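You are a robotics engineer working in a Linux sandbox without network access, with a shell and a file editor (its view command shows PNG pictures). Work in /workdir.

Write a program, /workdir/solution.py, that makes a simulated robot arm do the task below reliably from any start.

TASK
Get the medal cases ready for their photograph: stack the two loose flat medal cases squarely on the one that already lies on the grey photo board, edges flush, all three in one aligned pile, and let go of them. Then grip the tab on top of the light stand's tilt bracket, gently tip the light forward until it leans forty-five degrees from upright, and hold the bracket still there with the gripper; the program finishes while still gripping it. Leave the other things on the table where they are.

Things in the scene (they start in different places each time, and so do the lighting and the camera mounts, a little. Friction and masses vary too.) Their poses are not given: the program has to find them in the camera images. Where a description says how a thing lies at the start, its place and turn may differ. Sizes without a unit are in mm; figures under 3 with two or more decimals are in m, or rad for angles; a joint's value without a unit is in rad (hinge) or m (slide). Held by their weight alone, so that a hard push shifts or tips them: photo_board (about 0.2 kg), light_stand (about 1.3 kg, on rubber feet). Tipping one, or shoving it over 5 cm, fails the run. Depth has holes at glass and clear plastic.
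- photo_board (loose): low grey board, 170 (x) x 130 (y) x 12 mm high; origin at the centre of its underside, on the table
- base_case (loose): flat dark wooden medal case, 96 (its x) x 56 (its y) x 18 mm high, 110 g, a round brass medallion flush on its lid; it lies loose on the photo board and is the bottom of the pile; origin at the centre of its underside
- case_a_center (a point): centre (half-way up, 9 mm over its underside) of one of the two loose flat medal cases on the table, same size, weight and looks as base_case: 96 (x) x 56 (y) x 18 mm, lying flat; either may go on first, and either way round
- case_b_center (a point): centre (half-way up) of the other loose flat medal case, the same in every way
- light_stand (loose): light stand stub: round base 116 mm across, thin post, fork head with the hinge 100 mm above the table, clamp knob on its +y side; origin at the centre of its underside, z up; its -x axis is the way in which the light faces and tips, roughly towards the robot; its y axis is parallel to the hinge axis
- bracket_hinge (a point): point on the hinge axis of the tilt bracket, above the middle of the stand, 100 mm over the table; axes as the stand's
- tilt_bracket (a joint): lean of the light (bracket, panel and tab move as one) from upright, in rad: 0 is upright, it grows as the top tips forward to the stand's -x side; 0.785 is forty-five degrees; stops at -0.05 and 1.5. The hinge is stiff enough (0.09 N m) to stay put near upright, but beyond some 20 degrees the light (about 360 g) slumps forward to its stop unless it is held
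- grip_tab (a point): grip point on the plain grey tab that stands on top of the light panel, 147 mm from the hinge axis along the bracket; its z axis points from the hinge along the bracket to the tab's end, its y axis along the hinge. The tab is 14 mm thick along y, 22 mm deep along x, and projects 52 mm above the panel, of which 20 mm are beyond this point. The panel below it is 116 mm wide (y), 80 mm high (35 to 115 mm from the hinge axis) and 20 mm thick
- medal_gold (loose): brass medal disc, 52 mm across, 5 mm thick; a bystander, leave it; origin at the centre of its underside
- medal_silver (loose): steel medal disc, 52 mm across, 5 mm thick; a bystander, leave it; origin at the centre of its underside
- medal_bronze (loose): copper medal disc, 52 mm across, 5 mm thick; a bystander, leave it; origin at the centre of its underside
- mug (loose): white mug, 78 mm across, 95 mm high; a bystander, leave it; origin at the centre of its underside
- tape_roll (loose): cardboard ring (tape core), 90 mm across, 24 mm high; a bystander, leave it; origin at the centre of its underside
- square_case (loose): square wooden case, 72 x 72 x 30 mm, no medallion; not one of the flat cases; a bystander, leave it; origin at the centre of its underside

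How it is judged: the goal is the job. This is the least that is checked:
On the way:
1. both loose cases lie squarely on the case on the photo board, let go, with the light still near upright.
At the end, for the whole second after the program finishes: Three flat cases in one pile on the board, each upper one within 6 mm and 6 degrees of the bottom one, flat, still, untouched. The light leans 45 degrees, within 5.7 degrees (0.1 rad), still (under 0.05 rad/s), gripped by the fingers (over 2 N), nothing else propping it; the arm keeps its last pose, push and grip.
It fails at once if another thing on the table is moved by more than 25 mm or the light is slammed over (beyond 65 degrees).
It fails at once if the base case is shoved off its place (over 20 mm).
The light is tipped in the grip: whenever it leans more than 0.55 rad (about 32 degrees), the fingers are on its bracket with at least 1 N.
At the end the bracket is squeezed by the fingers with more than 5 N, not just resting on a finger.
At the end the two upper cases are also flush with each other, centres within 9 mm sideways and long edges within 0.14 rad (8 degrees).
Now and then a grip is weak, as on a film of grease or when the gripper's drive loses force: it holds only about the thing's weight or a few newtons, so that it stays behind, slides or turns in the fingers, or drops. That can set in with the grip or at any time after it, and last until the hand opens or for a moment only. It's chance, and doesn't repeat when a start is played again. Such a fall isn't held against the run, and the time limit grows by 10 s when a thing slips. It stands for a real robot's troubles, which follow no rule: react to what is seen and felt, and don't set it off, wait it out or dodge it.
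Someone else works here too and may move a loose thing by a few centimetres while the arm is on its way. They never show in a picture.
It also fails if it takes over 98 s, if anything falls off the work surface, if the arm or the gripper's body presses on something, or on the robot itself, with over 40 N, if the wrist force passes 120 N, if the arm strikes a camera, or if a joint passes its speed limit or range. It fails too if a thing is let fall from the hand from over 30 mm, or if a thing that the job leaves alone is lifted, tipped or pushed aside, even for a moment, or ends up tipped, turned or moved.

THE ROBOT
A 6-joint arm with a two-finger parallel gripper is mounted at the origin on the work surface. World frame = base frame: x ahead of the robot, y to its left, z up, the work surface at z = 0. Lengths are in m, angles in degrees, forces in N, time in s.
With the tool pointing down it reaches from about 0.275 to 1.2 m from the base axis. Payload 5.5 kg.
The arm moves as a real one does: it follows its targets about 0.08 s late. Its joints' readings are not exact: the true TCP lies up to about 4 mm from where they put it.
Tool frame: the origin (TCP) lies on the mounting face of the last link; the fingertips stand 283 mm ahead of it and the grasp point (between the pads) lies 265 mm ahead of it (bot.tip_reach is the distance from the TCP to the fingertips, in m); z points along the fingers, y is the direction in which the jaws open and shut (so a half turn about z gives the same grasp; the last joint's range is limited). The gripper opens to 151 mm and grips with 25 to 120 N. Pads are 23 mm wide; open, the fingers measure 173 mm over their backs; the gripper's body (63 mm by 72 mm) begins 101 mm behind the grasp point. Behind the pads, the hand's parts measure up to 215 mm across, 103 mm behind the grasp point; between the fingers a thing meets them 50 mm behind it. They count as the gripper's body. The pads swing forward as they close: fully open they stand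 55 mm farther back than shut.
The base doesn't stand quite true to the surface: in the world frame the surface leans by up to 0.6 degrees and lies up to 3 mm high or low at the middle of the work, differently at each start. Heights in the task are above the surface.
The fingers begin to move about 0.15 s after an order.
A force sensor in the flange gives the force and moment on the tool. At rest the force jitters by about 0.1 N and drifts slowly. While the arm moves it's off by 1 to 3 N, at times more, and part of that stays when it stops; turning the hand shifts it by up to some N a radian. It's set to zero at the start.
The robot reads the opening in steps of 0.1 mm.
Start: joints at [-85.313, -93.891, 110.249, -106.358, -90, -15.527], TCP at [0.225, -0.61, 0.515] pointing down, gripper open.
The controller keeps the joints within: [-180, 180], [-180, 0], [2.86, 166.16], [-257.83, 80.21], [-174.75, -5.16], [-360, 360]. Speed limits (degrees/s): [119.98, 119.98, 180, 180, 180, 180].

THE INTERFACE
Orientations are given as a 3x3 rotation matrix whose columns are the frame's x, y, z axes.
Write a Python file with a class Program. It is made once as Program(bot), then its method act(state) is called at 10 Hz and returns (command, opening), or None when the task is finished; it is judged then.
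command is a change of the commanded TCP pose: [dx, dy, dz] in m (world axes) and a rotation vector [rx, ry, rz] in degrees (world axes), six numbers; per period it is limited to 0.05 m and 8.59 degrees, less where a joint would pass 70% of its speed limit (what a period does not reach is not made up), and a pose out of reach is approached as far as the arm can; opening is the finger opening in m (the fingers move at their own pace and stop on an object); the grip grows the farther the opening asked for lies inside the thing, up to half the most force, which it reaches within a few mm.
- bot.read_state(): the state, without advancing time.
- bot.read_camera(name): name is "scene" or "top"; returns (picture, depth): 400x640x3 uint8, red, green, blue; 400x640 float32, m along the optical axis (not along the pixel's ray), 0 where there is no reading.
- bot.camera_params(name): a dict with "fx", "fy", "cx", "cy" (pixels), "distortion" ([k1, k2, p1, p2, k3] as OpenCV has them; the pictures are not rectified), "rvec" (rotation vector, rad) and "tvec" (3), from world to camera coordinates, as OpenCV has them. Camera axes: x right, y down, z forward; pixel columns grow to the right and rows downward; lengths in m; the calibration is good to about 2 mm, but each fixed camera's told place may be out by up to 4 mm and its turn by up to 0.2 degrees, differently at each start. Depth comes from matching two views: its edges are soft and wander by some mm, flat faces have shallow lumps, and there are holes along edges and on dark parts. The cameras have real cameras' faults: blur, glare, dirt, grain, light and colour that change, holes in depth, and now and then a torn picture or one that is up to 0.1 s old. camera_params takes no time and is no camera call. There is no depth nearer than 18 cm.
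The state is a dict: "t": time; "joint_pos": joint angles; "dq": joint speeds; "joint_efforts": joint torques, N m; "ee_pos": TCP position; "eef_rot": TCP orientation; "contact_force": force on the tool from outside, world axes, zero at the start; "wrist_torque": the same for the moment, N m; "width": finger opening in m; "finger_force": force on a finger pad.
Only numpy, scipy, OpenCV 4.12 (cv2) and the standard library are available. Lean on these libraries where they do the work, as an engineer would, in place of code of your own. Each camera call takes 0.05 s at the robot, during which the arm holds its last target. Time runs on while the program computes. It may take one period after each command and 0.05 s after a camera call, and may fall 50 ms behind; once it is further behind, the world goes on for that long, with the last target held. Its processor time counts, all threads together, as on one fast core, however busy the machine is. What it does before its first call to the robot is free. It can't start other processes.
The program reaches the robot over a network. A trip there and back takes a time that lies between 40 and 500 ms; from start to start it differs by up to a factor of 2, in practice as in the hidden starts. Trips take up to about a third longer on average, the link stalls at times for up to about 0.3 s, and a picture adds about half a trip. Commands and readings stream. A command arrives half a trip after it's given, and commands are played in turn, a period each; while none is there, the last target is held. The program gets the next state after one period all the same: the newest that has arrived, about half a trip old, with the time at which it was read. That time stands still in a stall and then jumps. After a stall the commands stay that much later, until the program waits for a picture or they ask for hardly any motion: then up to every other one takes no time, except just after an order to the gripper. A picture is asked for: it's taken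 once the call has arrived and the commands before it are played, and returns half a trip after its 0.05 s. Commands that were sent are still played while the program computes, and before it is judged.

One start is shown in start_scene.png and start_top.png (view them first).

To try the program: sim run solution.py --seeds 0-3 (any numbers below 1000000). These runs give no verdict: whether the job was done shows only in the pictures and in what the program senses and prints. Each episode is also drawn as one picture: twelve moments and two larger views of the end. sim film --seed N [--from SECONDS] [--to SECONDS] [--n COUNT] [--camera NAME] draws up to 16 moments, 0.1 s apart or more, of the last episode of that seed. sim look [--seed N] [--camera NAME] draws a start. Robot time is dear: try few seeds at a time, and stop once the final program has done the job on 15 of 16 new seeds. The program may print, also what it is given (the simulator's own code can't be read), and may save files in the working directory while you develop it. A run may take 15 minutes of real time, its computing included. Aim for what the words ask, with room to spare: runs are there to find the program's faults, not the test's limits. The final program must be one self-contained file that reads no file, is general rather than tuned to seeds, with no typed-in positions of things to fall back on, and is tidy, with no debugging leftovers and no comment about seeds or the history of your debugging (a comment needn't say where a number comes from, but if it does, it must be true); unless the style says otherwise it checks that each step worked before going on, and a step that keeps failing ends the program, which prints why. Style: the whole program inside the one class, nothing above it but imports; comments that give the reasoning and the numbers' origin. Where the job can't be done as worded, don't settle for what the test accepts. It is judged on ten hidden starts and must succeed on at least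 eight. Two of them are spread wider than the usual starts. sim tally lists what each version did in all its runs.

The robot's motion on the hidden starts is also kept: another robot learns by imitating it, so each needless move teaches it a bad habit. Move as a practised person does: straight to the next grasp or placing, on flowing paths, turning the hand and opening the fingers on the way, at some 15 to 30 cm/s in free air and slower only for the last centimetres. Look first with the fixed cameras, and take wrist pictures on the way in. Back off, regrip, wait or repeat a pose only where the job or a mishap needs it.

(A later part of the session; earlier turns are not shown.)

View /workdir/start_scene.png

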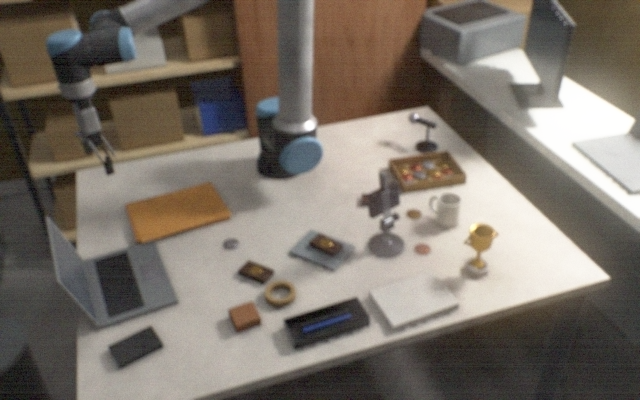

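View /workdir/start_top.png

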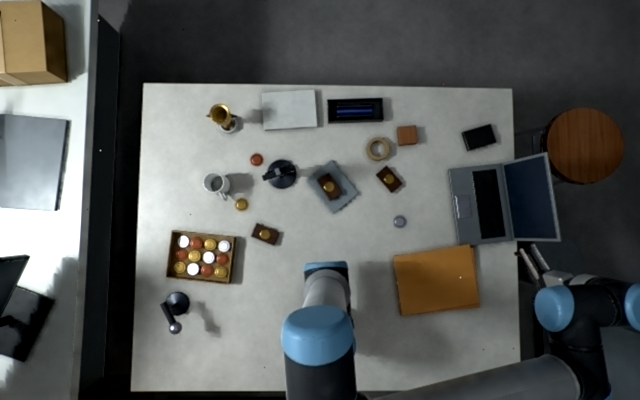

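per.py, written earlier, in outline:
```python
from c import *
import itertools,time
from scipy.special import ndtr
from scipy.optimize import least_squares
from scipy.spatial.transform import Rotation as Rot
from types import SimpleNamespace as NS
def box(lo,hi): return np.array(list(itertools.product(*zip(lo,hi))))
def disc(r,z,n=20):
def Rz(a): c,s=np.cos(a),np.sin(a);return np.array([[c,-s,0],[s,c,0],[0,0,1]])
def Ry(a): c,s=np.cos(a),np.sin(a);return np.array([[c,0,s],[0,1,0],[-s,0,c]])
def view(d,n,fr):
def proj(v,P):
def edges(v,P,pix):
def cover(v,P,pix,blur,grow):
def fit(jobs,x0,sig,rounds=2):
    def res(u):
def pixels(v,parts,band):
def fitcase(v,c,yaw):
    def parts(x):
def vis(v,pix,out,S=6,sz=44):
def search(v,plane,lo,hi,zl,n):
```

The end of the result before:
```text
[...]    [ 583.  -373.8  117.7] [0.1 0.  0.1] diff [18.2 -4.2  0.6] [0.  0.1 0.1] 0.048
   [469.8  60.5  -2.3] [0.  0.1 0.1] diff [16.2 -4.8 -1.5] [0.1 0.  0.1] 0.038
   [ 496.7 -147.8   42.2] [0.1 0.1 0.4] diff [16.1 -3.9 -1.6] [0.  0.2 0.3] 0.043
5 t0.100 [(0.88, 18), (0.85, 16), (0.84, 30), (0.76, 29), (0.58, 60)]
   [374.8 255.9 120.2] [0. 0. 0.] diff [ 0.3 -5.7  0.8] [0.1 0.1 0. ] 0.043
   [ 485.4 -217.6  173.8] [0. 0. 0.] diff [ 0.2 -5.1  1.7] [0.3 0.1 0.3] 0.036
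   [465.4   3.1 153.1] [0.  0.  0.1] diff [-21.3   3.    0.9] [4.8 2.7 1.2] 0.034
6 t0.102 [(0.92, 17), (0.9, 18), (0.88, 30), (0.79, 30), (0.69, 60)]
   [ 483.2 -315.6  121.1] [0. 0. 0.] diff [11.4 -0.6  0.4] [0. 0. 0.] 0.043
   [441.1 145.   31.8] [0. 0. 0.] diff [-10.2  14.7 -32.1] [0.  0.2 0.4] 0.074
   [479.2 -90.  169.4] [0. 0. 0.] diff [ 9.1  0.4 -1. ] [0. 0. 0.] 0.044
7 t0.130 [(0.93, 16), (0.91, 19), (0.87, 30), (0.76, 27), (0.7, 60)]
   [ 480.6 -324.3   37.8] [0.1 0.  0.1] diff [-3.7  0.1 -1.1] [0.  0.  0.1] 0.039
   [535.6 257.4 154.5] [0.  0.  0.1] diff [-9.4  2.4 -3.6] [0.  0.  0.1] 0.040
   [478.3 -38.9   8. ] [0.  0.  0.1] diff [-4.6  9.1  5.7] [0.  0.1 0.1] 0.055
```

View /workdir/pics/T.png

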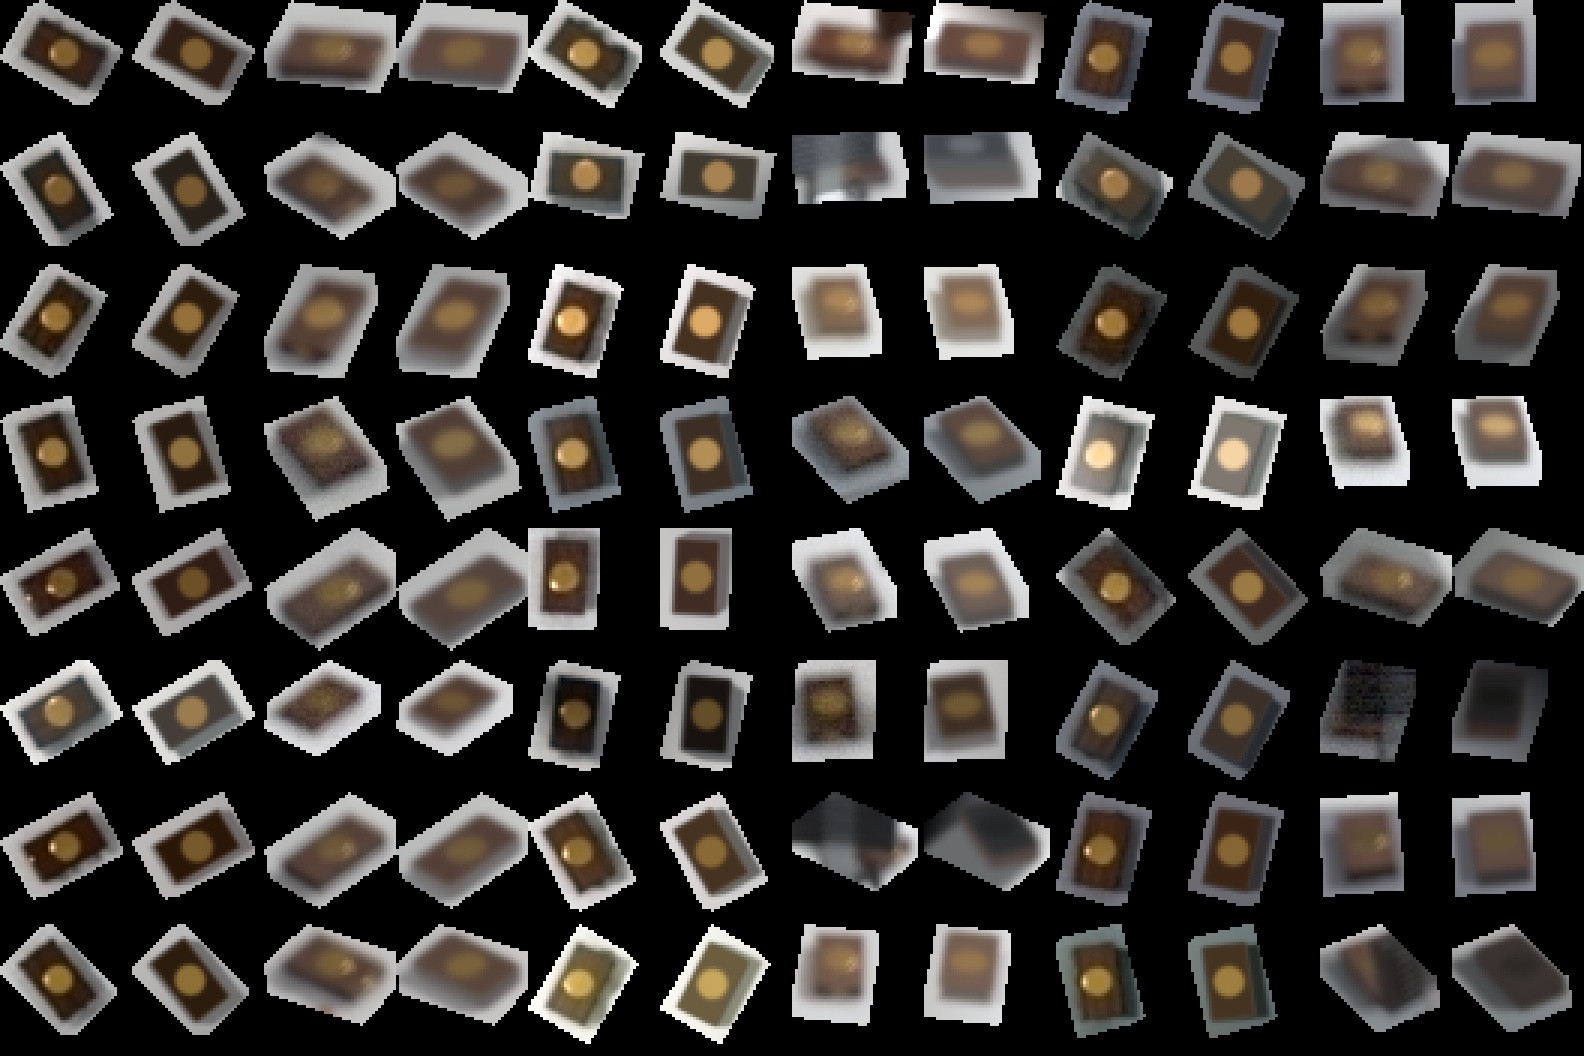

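```bash
cd /workdir; cat > st.py <<'E'
from per import *
np.set_printoptions(suppress=True,precision=1,linewidth=200);rows=[]
def parts_for(n,z0,free):
    def parts(x):
        s=dict(px=0,bz=.012,br=.058,ft=.002,cz=.02,sw=.016)
        for i,k in enumerate(free): s[k]=x[6+i]
        o=np.array([x[0],x[1],z0])+(np.array([x[4],x[5],0]) if n=='scene' else 0);R=Rz(x[2]);B=R@Ry(-x[3]);h=o+[0,0,.1]
        br=lambda lo,hi: box(lo,hi)@B.T+h
        px=s['px']
        tab=br((-.011,-.007,.115),(.011,.007,.167));pan=br((px-.010,-.058,.035),(px+.010,.058,.115))
        base=np.vstack([disc(s['br'],.003),disc(s['br'],s['bz'])])+o
        if n=='top':
            return [tab,br((px-.010,-.058,.115),(px+.010,.058,.115)),br((px-.010-s['ft'],-.053,.040),(px-.010-s['ft'],.053,.110)),pan,base]
        return [tab,br((.01,-s['sw'],.0),(.014,s['sw'],.11)),pan,box((-.014,-.02,.075),(.014,.02,.115))@R.T+o,box((-.008,-.008,.015),(.008,.008,.08))@R.T+o,base]
    return parts
for k in range(8):
    d=load(k);pl=table(d);P,ok=cloud(d,'top',slice(0,1));h=P[...,2]-P[...,:2]@pl[:2]-pl[2]
    q=ok&(h>.185)&(h<.28)&(P[...,0]>.35)&(abs(P[...,1])<.35);c=np.median(P[q],0);q&=np.hypot(*(P[...,:2]-c[:2]).transpose(2,0,1))<.08
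    c=P[q].mean(0);e=np.linalg.eigh(np.cov(P[q][:,:2].T))[1][:,0];e*=np.sign(e[0]);yaw=np.arctan2(e[1],e[0]);z0=c[:2]@pl[:2]+pl[2]
    off=[(13,-6),(7,-8),(-2,2),(-14,4),(16,-5),(0,-5),(9,0),(-7,1)][k]
    print(k,c[:2]*1e3,yaw*57.3)
    for names,free in((['top'],[]),(['scene'],[]),(['top','scene'],[]),(['top','scene'],['px','bz','br','ft','sw'])):
        x=np.r_[c[:2],yaw,0,np.array(off)/1e3,[0,.012,.058,.002,.016][:len(free)]]
        for it in range(2):
            jobs=[]
            for n in names:
                v=view(d,n,0);pf=parts_for(n,z0,free);jobs.append((v,pixels(v,pf(x),4),pf,.65 if n=='top' else 1.4))
            t=time.time();x,out=fit(jobs,x,np.r_[.02,.02,.3,.3,[.002 if len(names)>1 else 1e-5]*2,[.005]*len(free)]);t=time.time()-t
        print('   ',names,x*np.r_[1e3,1e3,57.3,57.3,[1e3]*(2+len(free))],'%.2f'%t)
        if len(names)==2 and not free: rows.append(np.hstack([vis(jobs[0][0],jobs[0][1],out[0],5,42),vis(jobs[1][0],jobs[1][1],out[1],2,105)]))
cv2.imwrite('pics/T.png',np.vstack([np.hstack(rows[i:i+2]) for i in range(0,8,2)]))
E
OMP_NUM_THREADS=1 python3 st.py
```

View /workdir/pics/T.png

```text
0 [624.9 172.6] 7.425417990362769
    ['top'] [653.6 168.7  11.7  13.5  13.   -6. ] 0.07
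    ['scene'] [649.8 169.5  18.5   9.1  13.   -6. ] 0.18
    ['top', 'scene'] [653.5 169.4  16.3  11.3  10.1  -4.8] 0.34
    ['top', 'scene'] [654.8 169.6  17.6   7.6   5.1  -2.6  -7.5  -0.7  59.    8.8  -0.1] 0.51
1 [528.1 122.6] 1.686333664940567
    ['top'] [535.2 124.6   1.7   3.8   7.   -8. ] 0.05
    ['scene'] [537.2 125.1   1.3   2.7   7.   -8. ] 0.18
    ['top', 'scene'] [534.8 124.6   1.7   3.4   9.9  -7.4] 0.25
    ['top', 'scene'] [534.6 124.6   1.8   3.1  10.   -7.5   0.1  12.2  57.7  -0.4  14. ] 0.26
2 [536.    9.4] 13.12317596251283
    ['top'] [553.1   9.1   5.9   7.3  -2.    2. ] 0.05
    ['scene'] [550.   11.3  16.    7.6  -2.    2. ] 0.11
    ['top', 'scene'] [552.6   9.4  11.1   7.9  -4.4   3.6] 0.18
    ['top', 'scene'] [553.3   9.6  11.9   5.8  -5.6   3.8  -6.9   8.9  58.5   7.5  -0.4] 0.34
3 [574.3 156.5] -11.798585434820104
    ['top'] [584.1 153.5 -12.    3.7 -14.    4. ] 0.07
    ['scene'] [582.6 157.5  -8.2   4.7 -14.    4. ] 0.19
    ['top', 'scene'] [585.2 153.1 -10.9   4.5 -16.6   8.1] 0.15
    ['top', 'scene'] [585.7 152.9 -10.8  -3.9 -15.9   7.3 -16.    9.9  60.   -0.6   1.7] 0.22
4 [603.3 111.9] -10.317327224108116
    ['top'] [610.9 108.4  -8.7   2.7  16.   -5. ] 0.05
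    ['scene'] [610.1 108.6  -5.8   1.9  16.   -5. ] 0.10
    ['top', 'scene'] [610.7 108.4  -8.5   2.5  16.1  -5. ] 0.15
    ['top', 'scene'] [612.8 108.2  -8.4  -1.5  15.7  -5.7 -10.4  10.7  58.5  -1.5   0.9] 0.22
5 [623.3 -15.6] -11.485074696442734
    ['top'] [633.  -18.4 -14.1   4.8   0.   -5. ] 0.05
    ['scene'] [629.8 -15.3   0.3   2.2   0.   -5. ] 0.08
    ['top', 'scene'] [632.2 -18.2 -11.5   4.1  -1.9  -2.4] 0.15
    ['top', 'scene'] [633.  -18.1 -11.    1.6  -2.2  -2.6  -6.   11.8  58.5  -2.2   8.7] 0.17
6 [582.3  54.8] -28.8969171995169
    ['top'] [595.4  55.3 -29.9   4.    9.    0. ] 0.05
    ['scene'] [597.2  56.  -43.5   1.3   9.   -0. ] 0.12
    ['top', 'scene'] [595.   55.5 -30.5   3.7  11.9   0.1] 0.10
    ['top', 'scene'] [596.3  55.  -30.3   1.5  11.5  -0.   -5.3  13.1  57.8   1.6   1. ] 0.29
7 [644.  -33.5] 20.48944418884198
    ['top'] [669.8 -35.6  18.1   9.7  -7.    1. ] 0.04
    ['scene'] [668.  -34.4  25.5  11.   -7.    1. ] 0.11
    ['top', 'scene'] [669.6 -35.3  23.6  11.1  -8.6   1.4] 0.16
    ['top', 'scene'] [670.1 -35.2  23.1   8.5  -8.5   1.4  -7.5  10.5  58.5  19.9   7.5] 0.26
```

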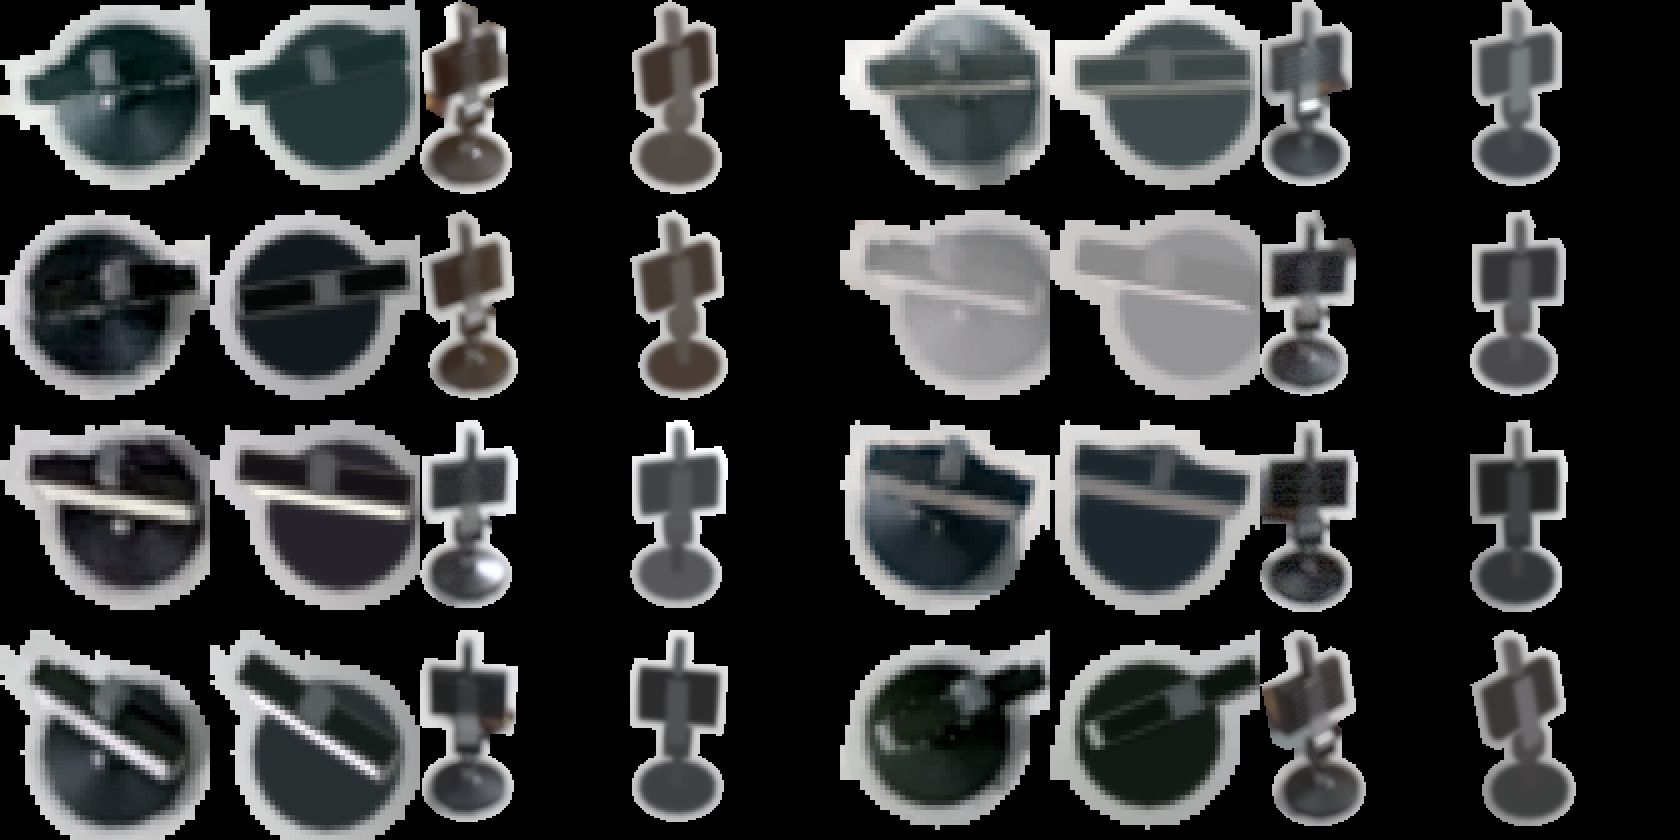

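```bash
cd /workdir; cat > st2.py <<'E'
from per import *
import sys
np.set_printoptions(suppress=True,precision=1,linewidth=200)
def parts_for(n,z0,s):
    def parts(x):
        o=np.array([x[0],x[1],z0])+(np.array([x[4],x[5],0]) if n=='scene' else 0);R=Rz(x[2]);B=R@Ry(-x[3]);h=o+[0,0,.1]
        br=lambda lo,hi: box(lo,hi)@B.T+h
        f,b=s['f'],s['b']
        tab=br((-.011,-.007,.115),(.011,.007,.167));pan=br((f,-.058,.035),(b,.058,.115))
        base=np.vstack([disc(.058,.002),disc(.058,s['bz'])])+o
        if n=='top':
            return [br((-.011,-.007,.167),(.011,.007,.167)),tab,br((f,-.058,.115),(b,.058,.115)),br((f-s['ft'],-s['dw'],.040),(f,s['dw'],.110)),pan,base]
        return [tab,br((b,-s['sw'],.0),(.008,s['sw'],.11)),pan,box((-.014,-.02,.075),(.014,.02,.115))@R.T+o,box((-.008,-.008,.015),(.008,.008,.08))@R.T+o,base]
    return parts
DATA=[]
for k in range(8):
    d=load(k);pl=table(d);P,ok=cloud(d,'top',slice(0,1));h=P[...,2]-P[...,:2]@pl[:2]-pl[2]
    q=ok&(h>.185)&(h<.28)&(P[...,0]>.35)&(abs(P[...,1])<.35);c=np.median(P[q],0);q&=np.hypot(*(P[...,:2]-c[:2]).transpose(2,0,1))<.08
    c=P[q].mean(0);e=np.linalg.eigh(np.cov(P[q][:,:2].T))[1][:,0];e*=np.sign(e[0]);yaw=np.arctan2(e[1],e[0]);z0=c[:2]@pl[:2]+pl[2]
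    off=[(12,-5),(8,-7.5),(-2,2),(-14,4),(16,-5),(-1,-4),(10,0),(-7,1)][k]
    DATA.append((np.r_[c[:2]+.015*e,yaw,0.04,np.array(off)/1e3],z0,[view(d,n,0) for n in('top','scene')]))
def run(s,names=(0,1),show=False):
    cost=[];rows=[]
    for x,z0,V in DATA:
        s0=dict(f=-.017,b=.003,bz=.012,ft=.001,dw=.053,sw=.015);xs=x
        jobs=[(V[i],pixels(V[i],parts_for(V[i].name,z0,s0)(x),5),parts_for(V[i].name,z0,s),(.65,1.4)[i]) for i in names]
        x,out=fit(jobs,x,np.r_[.02,.02,.3,.3,[.002 if len(names)>1 else 1e-5]*2],3)
        cost.append([np.log(np.sqrt((o[0]**2).sum(1)).mean()) for o in out])
        if show:
            print(x*np.r_[1e3,1e3,57.3,57.3,1e3,1e3])
            if len(names)==2: rows.append(np.hstack([vis(jobs[0][0],jobs[0][1],out[0],8,46),vis(jobs[1][0],jobs[1][1],out[1],4,92)]))
    if rows: cv2.imwrite('pics/T.png',np.vstack(rows[:5]))
    return np.mean(cost,0)
if __name__=='__main__':
  s=dict(f=-.017,b=.003,bz=.012,ft=.001,dw=.053,sw=.015)
  for px in(-.016,-.013,-.010,-.007,-.004,0): print(px,run(dict(s,f=px-.01,b=px+.01))*100)
  for k,vals in(('f',(-.023,-.020,-.014)),('b',(-.001,.006,.009)),('ft',(0.0003,.003)),('bz',(.008,.016)),('dw',(.05,.056)),('sw',(.011,.019))):
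    for a in vals: print(k,a,run(dict(s,**{k:a}))*100)
  for nm in((0,),(1,),(0,1)): run(s,nm,True);print()
E
OMP_NUM_THREADS=1 python3 st2.py
```

View /workdir/pics/T.png

```text
-0.016 [-326.1 -319.4]
-0.013 [-329.9 -321.1]
-0.01 [-334.4 -321.9]
-0.007 [-338.6 -322. ]
-0.004 [-339.4 -320.9]
0 [-336.2 -318. ]
f -0.023 [-325.1 -317.2]
f -0.02 [-332.2 -319.8]
f -0.014 [-338.8 -323.7]
b -0.001 [-337.9 -324.8]
b 0.006 [-336.2 -319.3]
b 0.009 [-332.5 -316.2]
ft 0.0003 [-338.7 -322. ]
ft 0.003 [-337.  -321.9]
bz 0.008 [-337.  -320.9]
bz 0.016 [-339.5 -320. ]
dw 0.05 [-338.7 -321.9]
dw 0.056 [-338.3 -322. ]
sw 0.011 [-338.7 -323.2]
sw 0.019 [-338.6 -320.5]
[654.1 168.6  10.2  11.3  12.   -5. ]
[536.2 124.7   1.9   0.1   8.   -7.5]
[553.2   9.6   9.3   5.3  -2.    2. ]
[585.8 151.5 -12.5   1.4 -14.    4. ]
[612.8 108.1  -8.5   0.   16.   -5. ]
[633.9 -18.4 -13.7   1.6  -1.   -4. ]
[596.9  54.5 -29.9   1.3  10.    0. ]
[669.9 -35.   22.8   8.   -7.    1. ]

[652.3 167.8  20.3   6.   12.   -5. ]
[536.6 124.6   2.6  -0.3   8.   -7.5]
[550.7  11.3  16.5   4.9  -2.    2. ]
[583.1 157.1  -8.    0.7 -14.    4. ]
[611.9 107.5  -7.2  -1.4  16.   -5. ]
[630.9 -16.5  -2.3  -0.9  -1.   -4. ]
[596.7  56.  -40.   -1.5  10.    0. ]
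[669.2 -34.6  24.1   9.   -7.    1. ]

[653.2 169.2  18.1   7.2  11.5  -6. ]
[536.1 124.7   2.2  -0.2   8.5  -7.6]
[553.1   9.8  12.7   5.6  -4.2   3.1]
[585.  152.8 -10.7   0.7 -15.8   8. ]
[612.4 108.1  -8.4  -0.3  16.3  -5.7]
[633.  -18.1 -10.3   0.8  -2.3  -2.7]
[596.4  54.8 -30.1   0.9  11.4   0.3]
[669.9 -34.8  23.9   8.6  -7.8   0.9]
```

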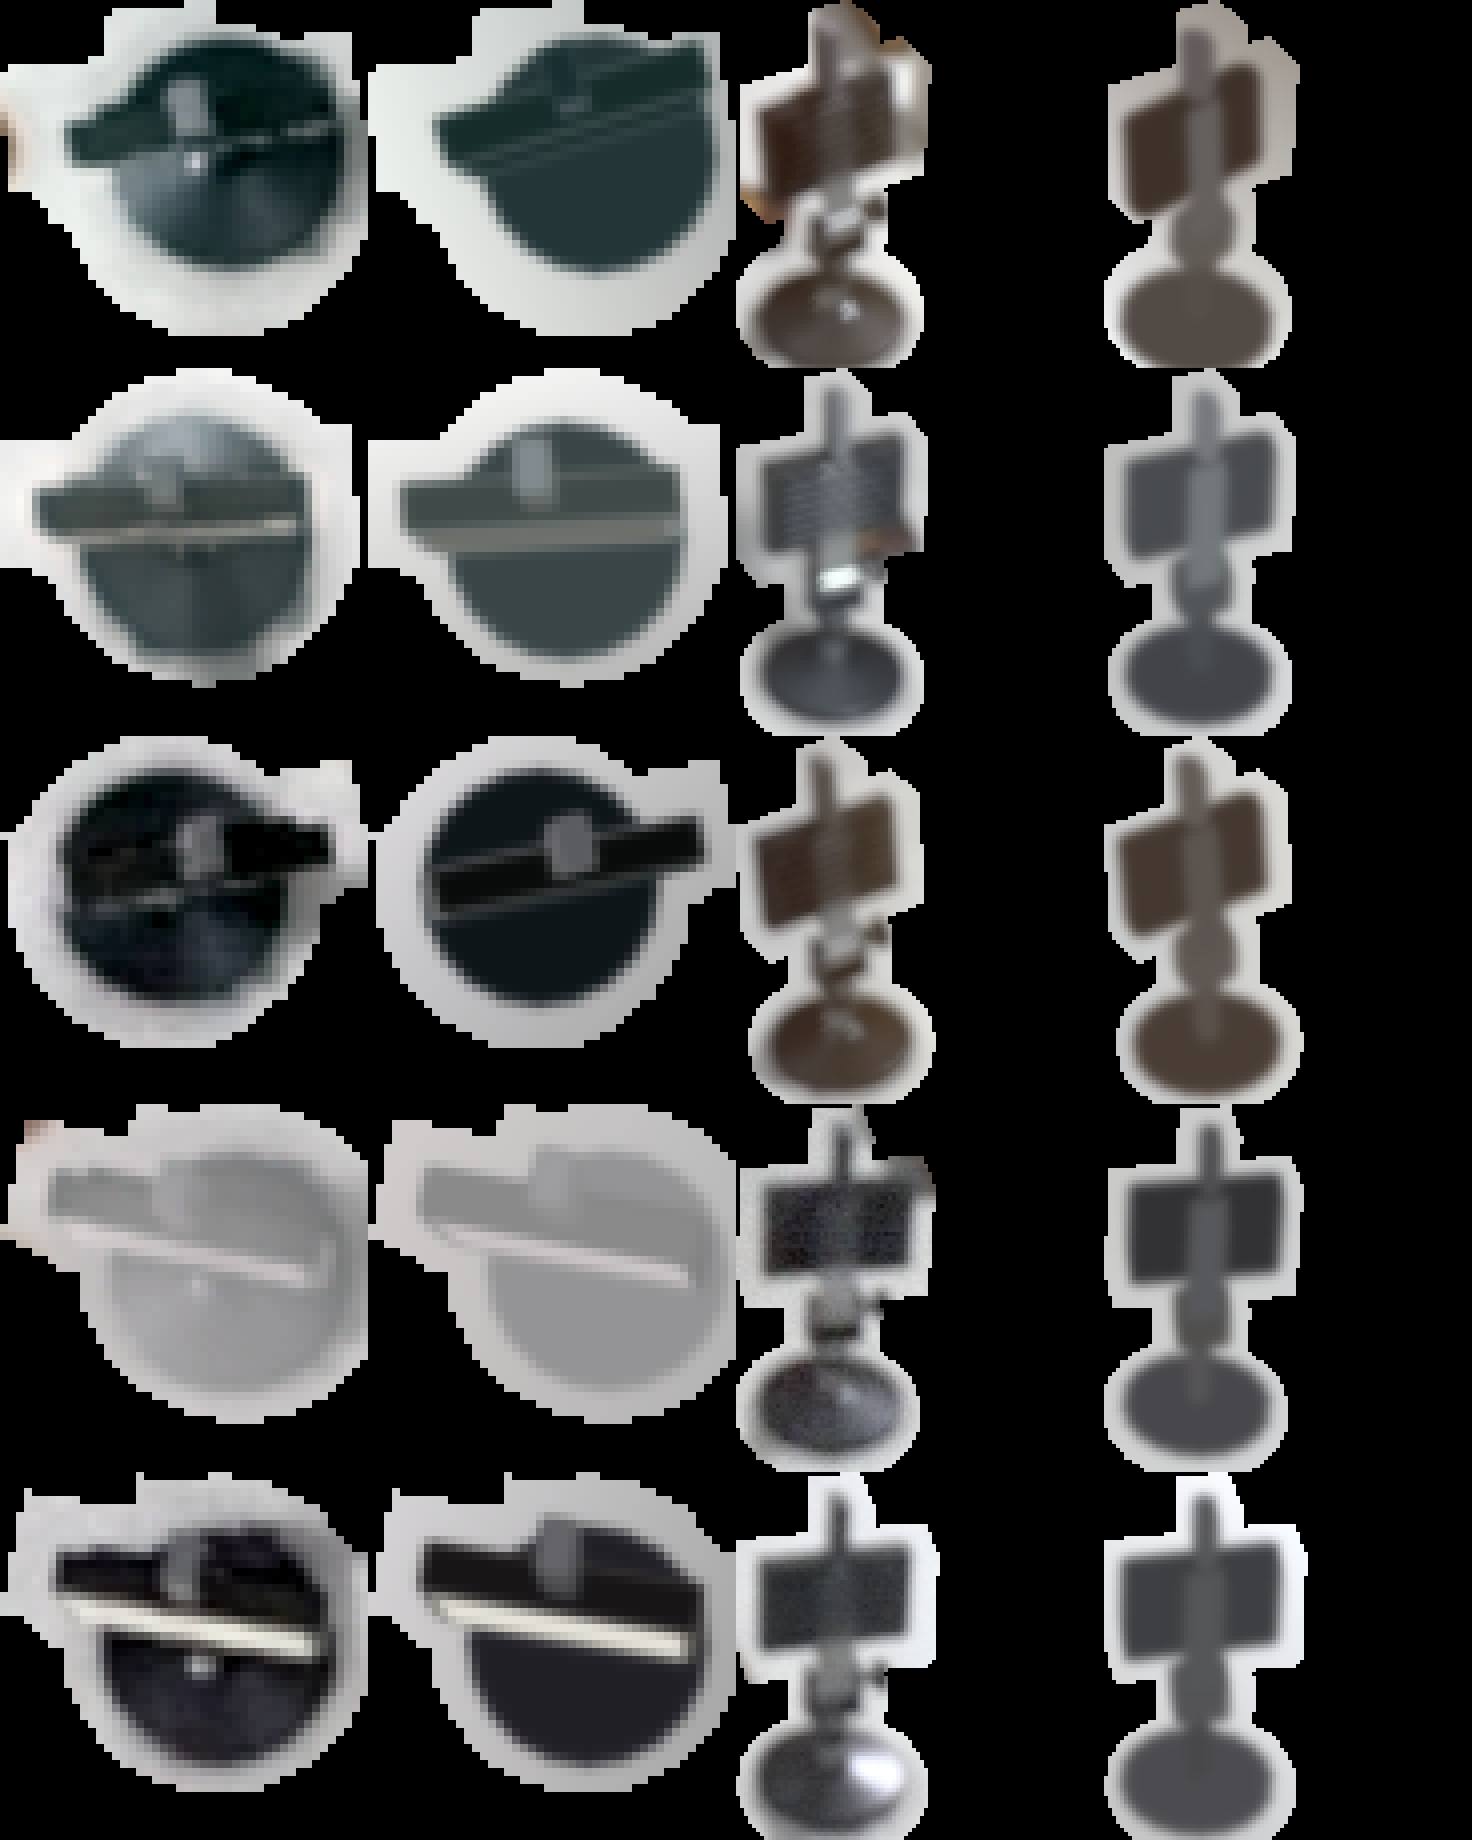

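```bash
cd /workdir; cat > st3.py <<'E'
from st2 import *
import st2,per
from scipy.optimize import minimize
from multiprocessing import Pool
def parts_for(n,z0,s):
    def parts(x):
        o=np.array([x[0],x[1],z0])+(np.array([x[4],x[5],0]) if n=='scene' else 0);R=Rz(x[2]);B=R@Ry(-x[3]);h=o+[0,0,.1]
        br=lambda lo,hi: box(lo,hi)@B.T+h
        f,b,t=s['f'],s['b'],s['t']
        tab=br((t-.011,-.007,.115),(t+.011,.007,.167));pan=br((f,-.058,.035),(b,.058,.115))
        base=np.vstack([disc(.058,.002),disc(.058,s['bz'])])+o
        if n=='top':
            return [tab,br((f,-.058,.115),(b,.058,.115)),br((f-s['ft'],-s['dw'],.040),(f,s['dw'],.110)),pan,base]
        return [tab,br((b,-s['sw'],.0),(b+.004,s['sw'],.11)),pan,box((-.014,-.02,.075),(.014,.02,.115))@R.T+o,box((-.008,-.008,.015),(.008,.008,.08))@R.T+o,base]
    return parts
def background(v,parts,pix,gap):
    lo=pix.min(0).astype(int)-4;hi=pix.max(0).astype(int)+5
    g=np.stack(np.meshgrid(np.arange(lo[0],hi[0]),np.arange(lo[1],hi[1])),-1)
    out=(np.max([edges(v,P,g.reshape(-1,2)).min(0) for P in parts],0)<-gap).reshape(g.shape[:2]).astype('f4')
    I=v.im[lo[1]:hi[1],lo[0]:hi[0]];A=np.dstack([I*out[...,None],out])
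    A=cv2.GaussianBlur(A,(0,0),1.2)+1e-3*cv2.GaussianBlur(A,(0,0),5)+1e-7*A.mean((0,1))
    p=pix.astype(int)-lo;A=A[p[:,1],p[:,0]];return A[:,:3]/A[:,3:]
def fit(jobs,x0,sig,rounds=2):
    W=[np.ones(len(j[1])) for j in jobs];out=[None]*len(jobs);G=[None]*len(jobs)
    obs=[j[0].im[j[1][:,1].astype(int),j[1][:,0].astype(int)] for j in jobs]
    def res(u):
        x=x0+u*sig;r=[]
        for i,(v,pix,parts,blur) in enumerate(jobs):
            free=np.ones(len(pix));B=[]
            for P in parts(x):
                a=cover(v,P,pix,blur,0);B.append(a*free);free=free*(1-a)
            q=((pix-pix.mean(0))/20).T
            B=np.array(B+[*(B[-1]*q)]);y=obs[i]-free[:,None]*G[i]
            Bw=B*W[i];col=np.linalg.solve(Bw@B.T+1e-2*np.eye(len(B)),Bw@y);e=y-B.T@col
            out[i]=(e,np.eye(3),(obs[i]-e).T);r.append((e*np.sqrt(W[i])[:,None]).ravel()/.05)
        return np.concatenate(r+[u])
    u=np.zeros(len(x0))
    for k in range(rounds):
        for i,(v,pix,parts,blur) in enumerate(jobs): G[i]=background(v,parts(x0+u*sig),pix,1+1.3*blur)
        s=least_squares(res,u,method='lm',ftol=3e-3,xtol=1e-3,max_nfev=8*(len(u)+1),x_scale=1.)
        u=s.x;res(u)
        for i in range(len(jobs)):
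            e=(out[i][0]**2).sum(1);W[i]=1/(1+e/(9*np.median(e)))
    return x0+u*sig,out
X0=[[653.6,168.7,11,12],[535,124.6,1.7,3],[553,9.4,10,7],[585,153,-11,3.5],[611,108.4,-8.5,2],[633,-18.2,-12,4],[595.5,55.3,-30,3.5],[669.8,-35.3,22,10]]
s0=dict(f=-.011,b=.009,bz=.012,ft=.001,dw=.053,sw=.013,t=0)
def run(s,names=(0,1),show=False):
    cost=[];rows=[]
    for (x,z0,V),a in zip(DATA,X0):
        x=np.r_[np.array(a)/[1e3,1e3,57.3,57.3],x[4:]]
        jobs=[(V[i],pixels(V[i],parts_for(V[i].name,z0,s0)(x),4),parts_for(V[i].name,z0,s),(.65,1.4)[i]) for i in names]
        x,out=fit(jobs,x,np.r_[.02,.02,.3,.3,[.002 if len(names)>1 else 1e-5]*2],3)
        cost.append([np.log(np.sqrt((o[0]**2).sum(1)).mean()) for o in out])
        if show:
            print(x*np.r_[1e3,1e3,57.3,57.3,1e3,1e3])
            if len(names)==2: rows.append(np.hstack([vis(jobs[0][0],jobs[0][1],out[0],5,46),vis(jobs[1][0],jobs[1][1],out[1],2,115)]))
    if rows: cv2.imwrite('pics/T.png',np.vstack([np.hstack(rows[i:i+2]) for i in range(0,8,2)]))
    return np.mean(cost,0)
if __name__=='__main__':
  s=dict(s0)
  with Pool(4) as p:
   for it in range(3):
    for ks in(['f','b'],['f','b','t'],['f'],['b'],['t'],['ft'],['bz'],['sw']):
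        C=[dict(s,**{k:s[k]+dl for k in ks}) for dl in(-.003,-.0012,0,.0015)];C=[c for c in C if c['ft']>0]
        r=np.array(p.map(run,C));s=C[r.sum(1).argmin()]
        if it==0: print(ks,(r*100).T.ravel())
    print(s,r.sum(1).min())
  for nm in((0,),(1,),(0,1)): run(s,nm,True);print()
E
time OMP_NUM_THREADS=1 python3 st3.py
```

View /workdir/pics/T.png

```text
['f', 'b'] [-373.5 -371.5 -369.3 -366.7 -350.1 -348.2 -346.7 -344.5]
['f', 'b', 't'] [-371.8 -373.8 -373.5 -372.2 -352.8 -351.2 -350.1 -349.1]
['f'] [-363.7 -370.9 -373.8 -373.3 -347.4 -349.7 -351.2 -352.6]
['b'] [-372.7 -373.3 -373.3 -373.1 -359.5 -355.4 -352.6 -349.4]
['t'] [-371.4 -372.2 -372.7 -372.6 -358.7 -359.3 -359.5 -359.7]
['ft'] [-372.6 -374.4 -359.7 -359.6]
['bz'] [-372.9 -374.  -374.4 -374.6 -361.  -360.6 -359.6 -357.9]
['sw'] [-374.1 -374.  -374.  -374.1 -361.8 -361.1 -360.6 -359.6]
{'f': -0.013699999999999999, 'b': 0.0017999999999999995, 'bz': 0.0108, 'ft': 0.0025, 'dw': 0.053, 'sw': 0.009999999999999998, 't': 0.00030000000000000014} -7.359302685773034
{'f': -0.013399999999999999, 'b': -0.0024000000000000002, 'bz': 0.0108, 'ft': 0.0025, 'dw': 0.053, 'sw': 0.006999999999999998, 't': 0.00030000000000000014} -7.43167345664665
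{'f': -0.013099999999999999, 'b': -0.0066, 'bz': 0.0108, 'ft': 0.0025, 'dw': 0.053, 'sw': 0.003999999999999998, 't': -0.0008999999999999998} -7.493802912438317
[653.3 170.2  10.5  11.6  12.   -5. ]
[537.8 125.5   1.    1.5   8.   -7.5]
[553.3   9.9  10.3   6.8  -2.    2. ]
[584.2 154.  -12.5   2.4 -14.    4. ]
[611.2 108.7  -8.7   1.   16.   -5. ]
[634.2 -17.  -14.5   2.8  -1.   -4. ]
[596.2  56.5 -30.2   2.3  10.    0. ]
[669.4 -34.3  22.3   9.   -7.    1. ]

[653.  171.4  11.6  10.2  12.   -5. ]
[538.6 125.8   0.7   1.9   8.   -7.5]
[552.2  11.8  10.6   5.6  -2.    2. ]
[584.5 157.3 -11.1   1.4 -14.    4. ]
[612.1 109.2  -7.7  -0.5  16.   -5. ]
[632.3 -16.2 -12.7   2.   -1.   -4. ]
[594.9  56.5 -28.1  -0.4  10.    0. ]
[669.3 -32.   20.1   9.9  -7.    1. ]

[653.1 170.3  11.2  11.   12.4  -3.6]
[538.  125.6   0.9   1.8   8.5  -7.3]
[553.    9.8  10.4   5.4  -2.9   3.9]
[583.3 155.  -11.5   1.6 -12.7   6.2]
[610.8 108.8  -8.4   0.7  18.2  -4.7]
[634.  -17.  -13.5   2.6  -2.4  -3.3]
[595.7  56.7 -30.    1.9  11.2  -1.5]
[669.6 -34.2  21.1   9.2  -7.6   3.1]


real	1m34.782s
user	4m59.969s
sys	0m0.656s
```

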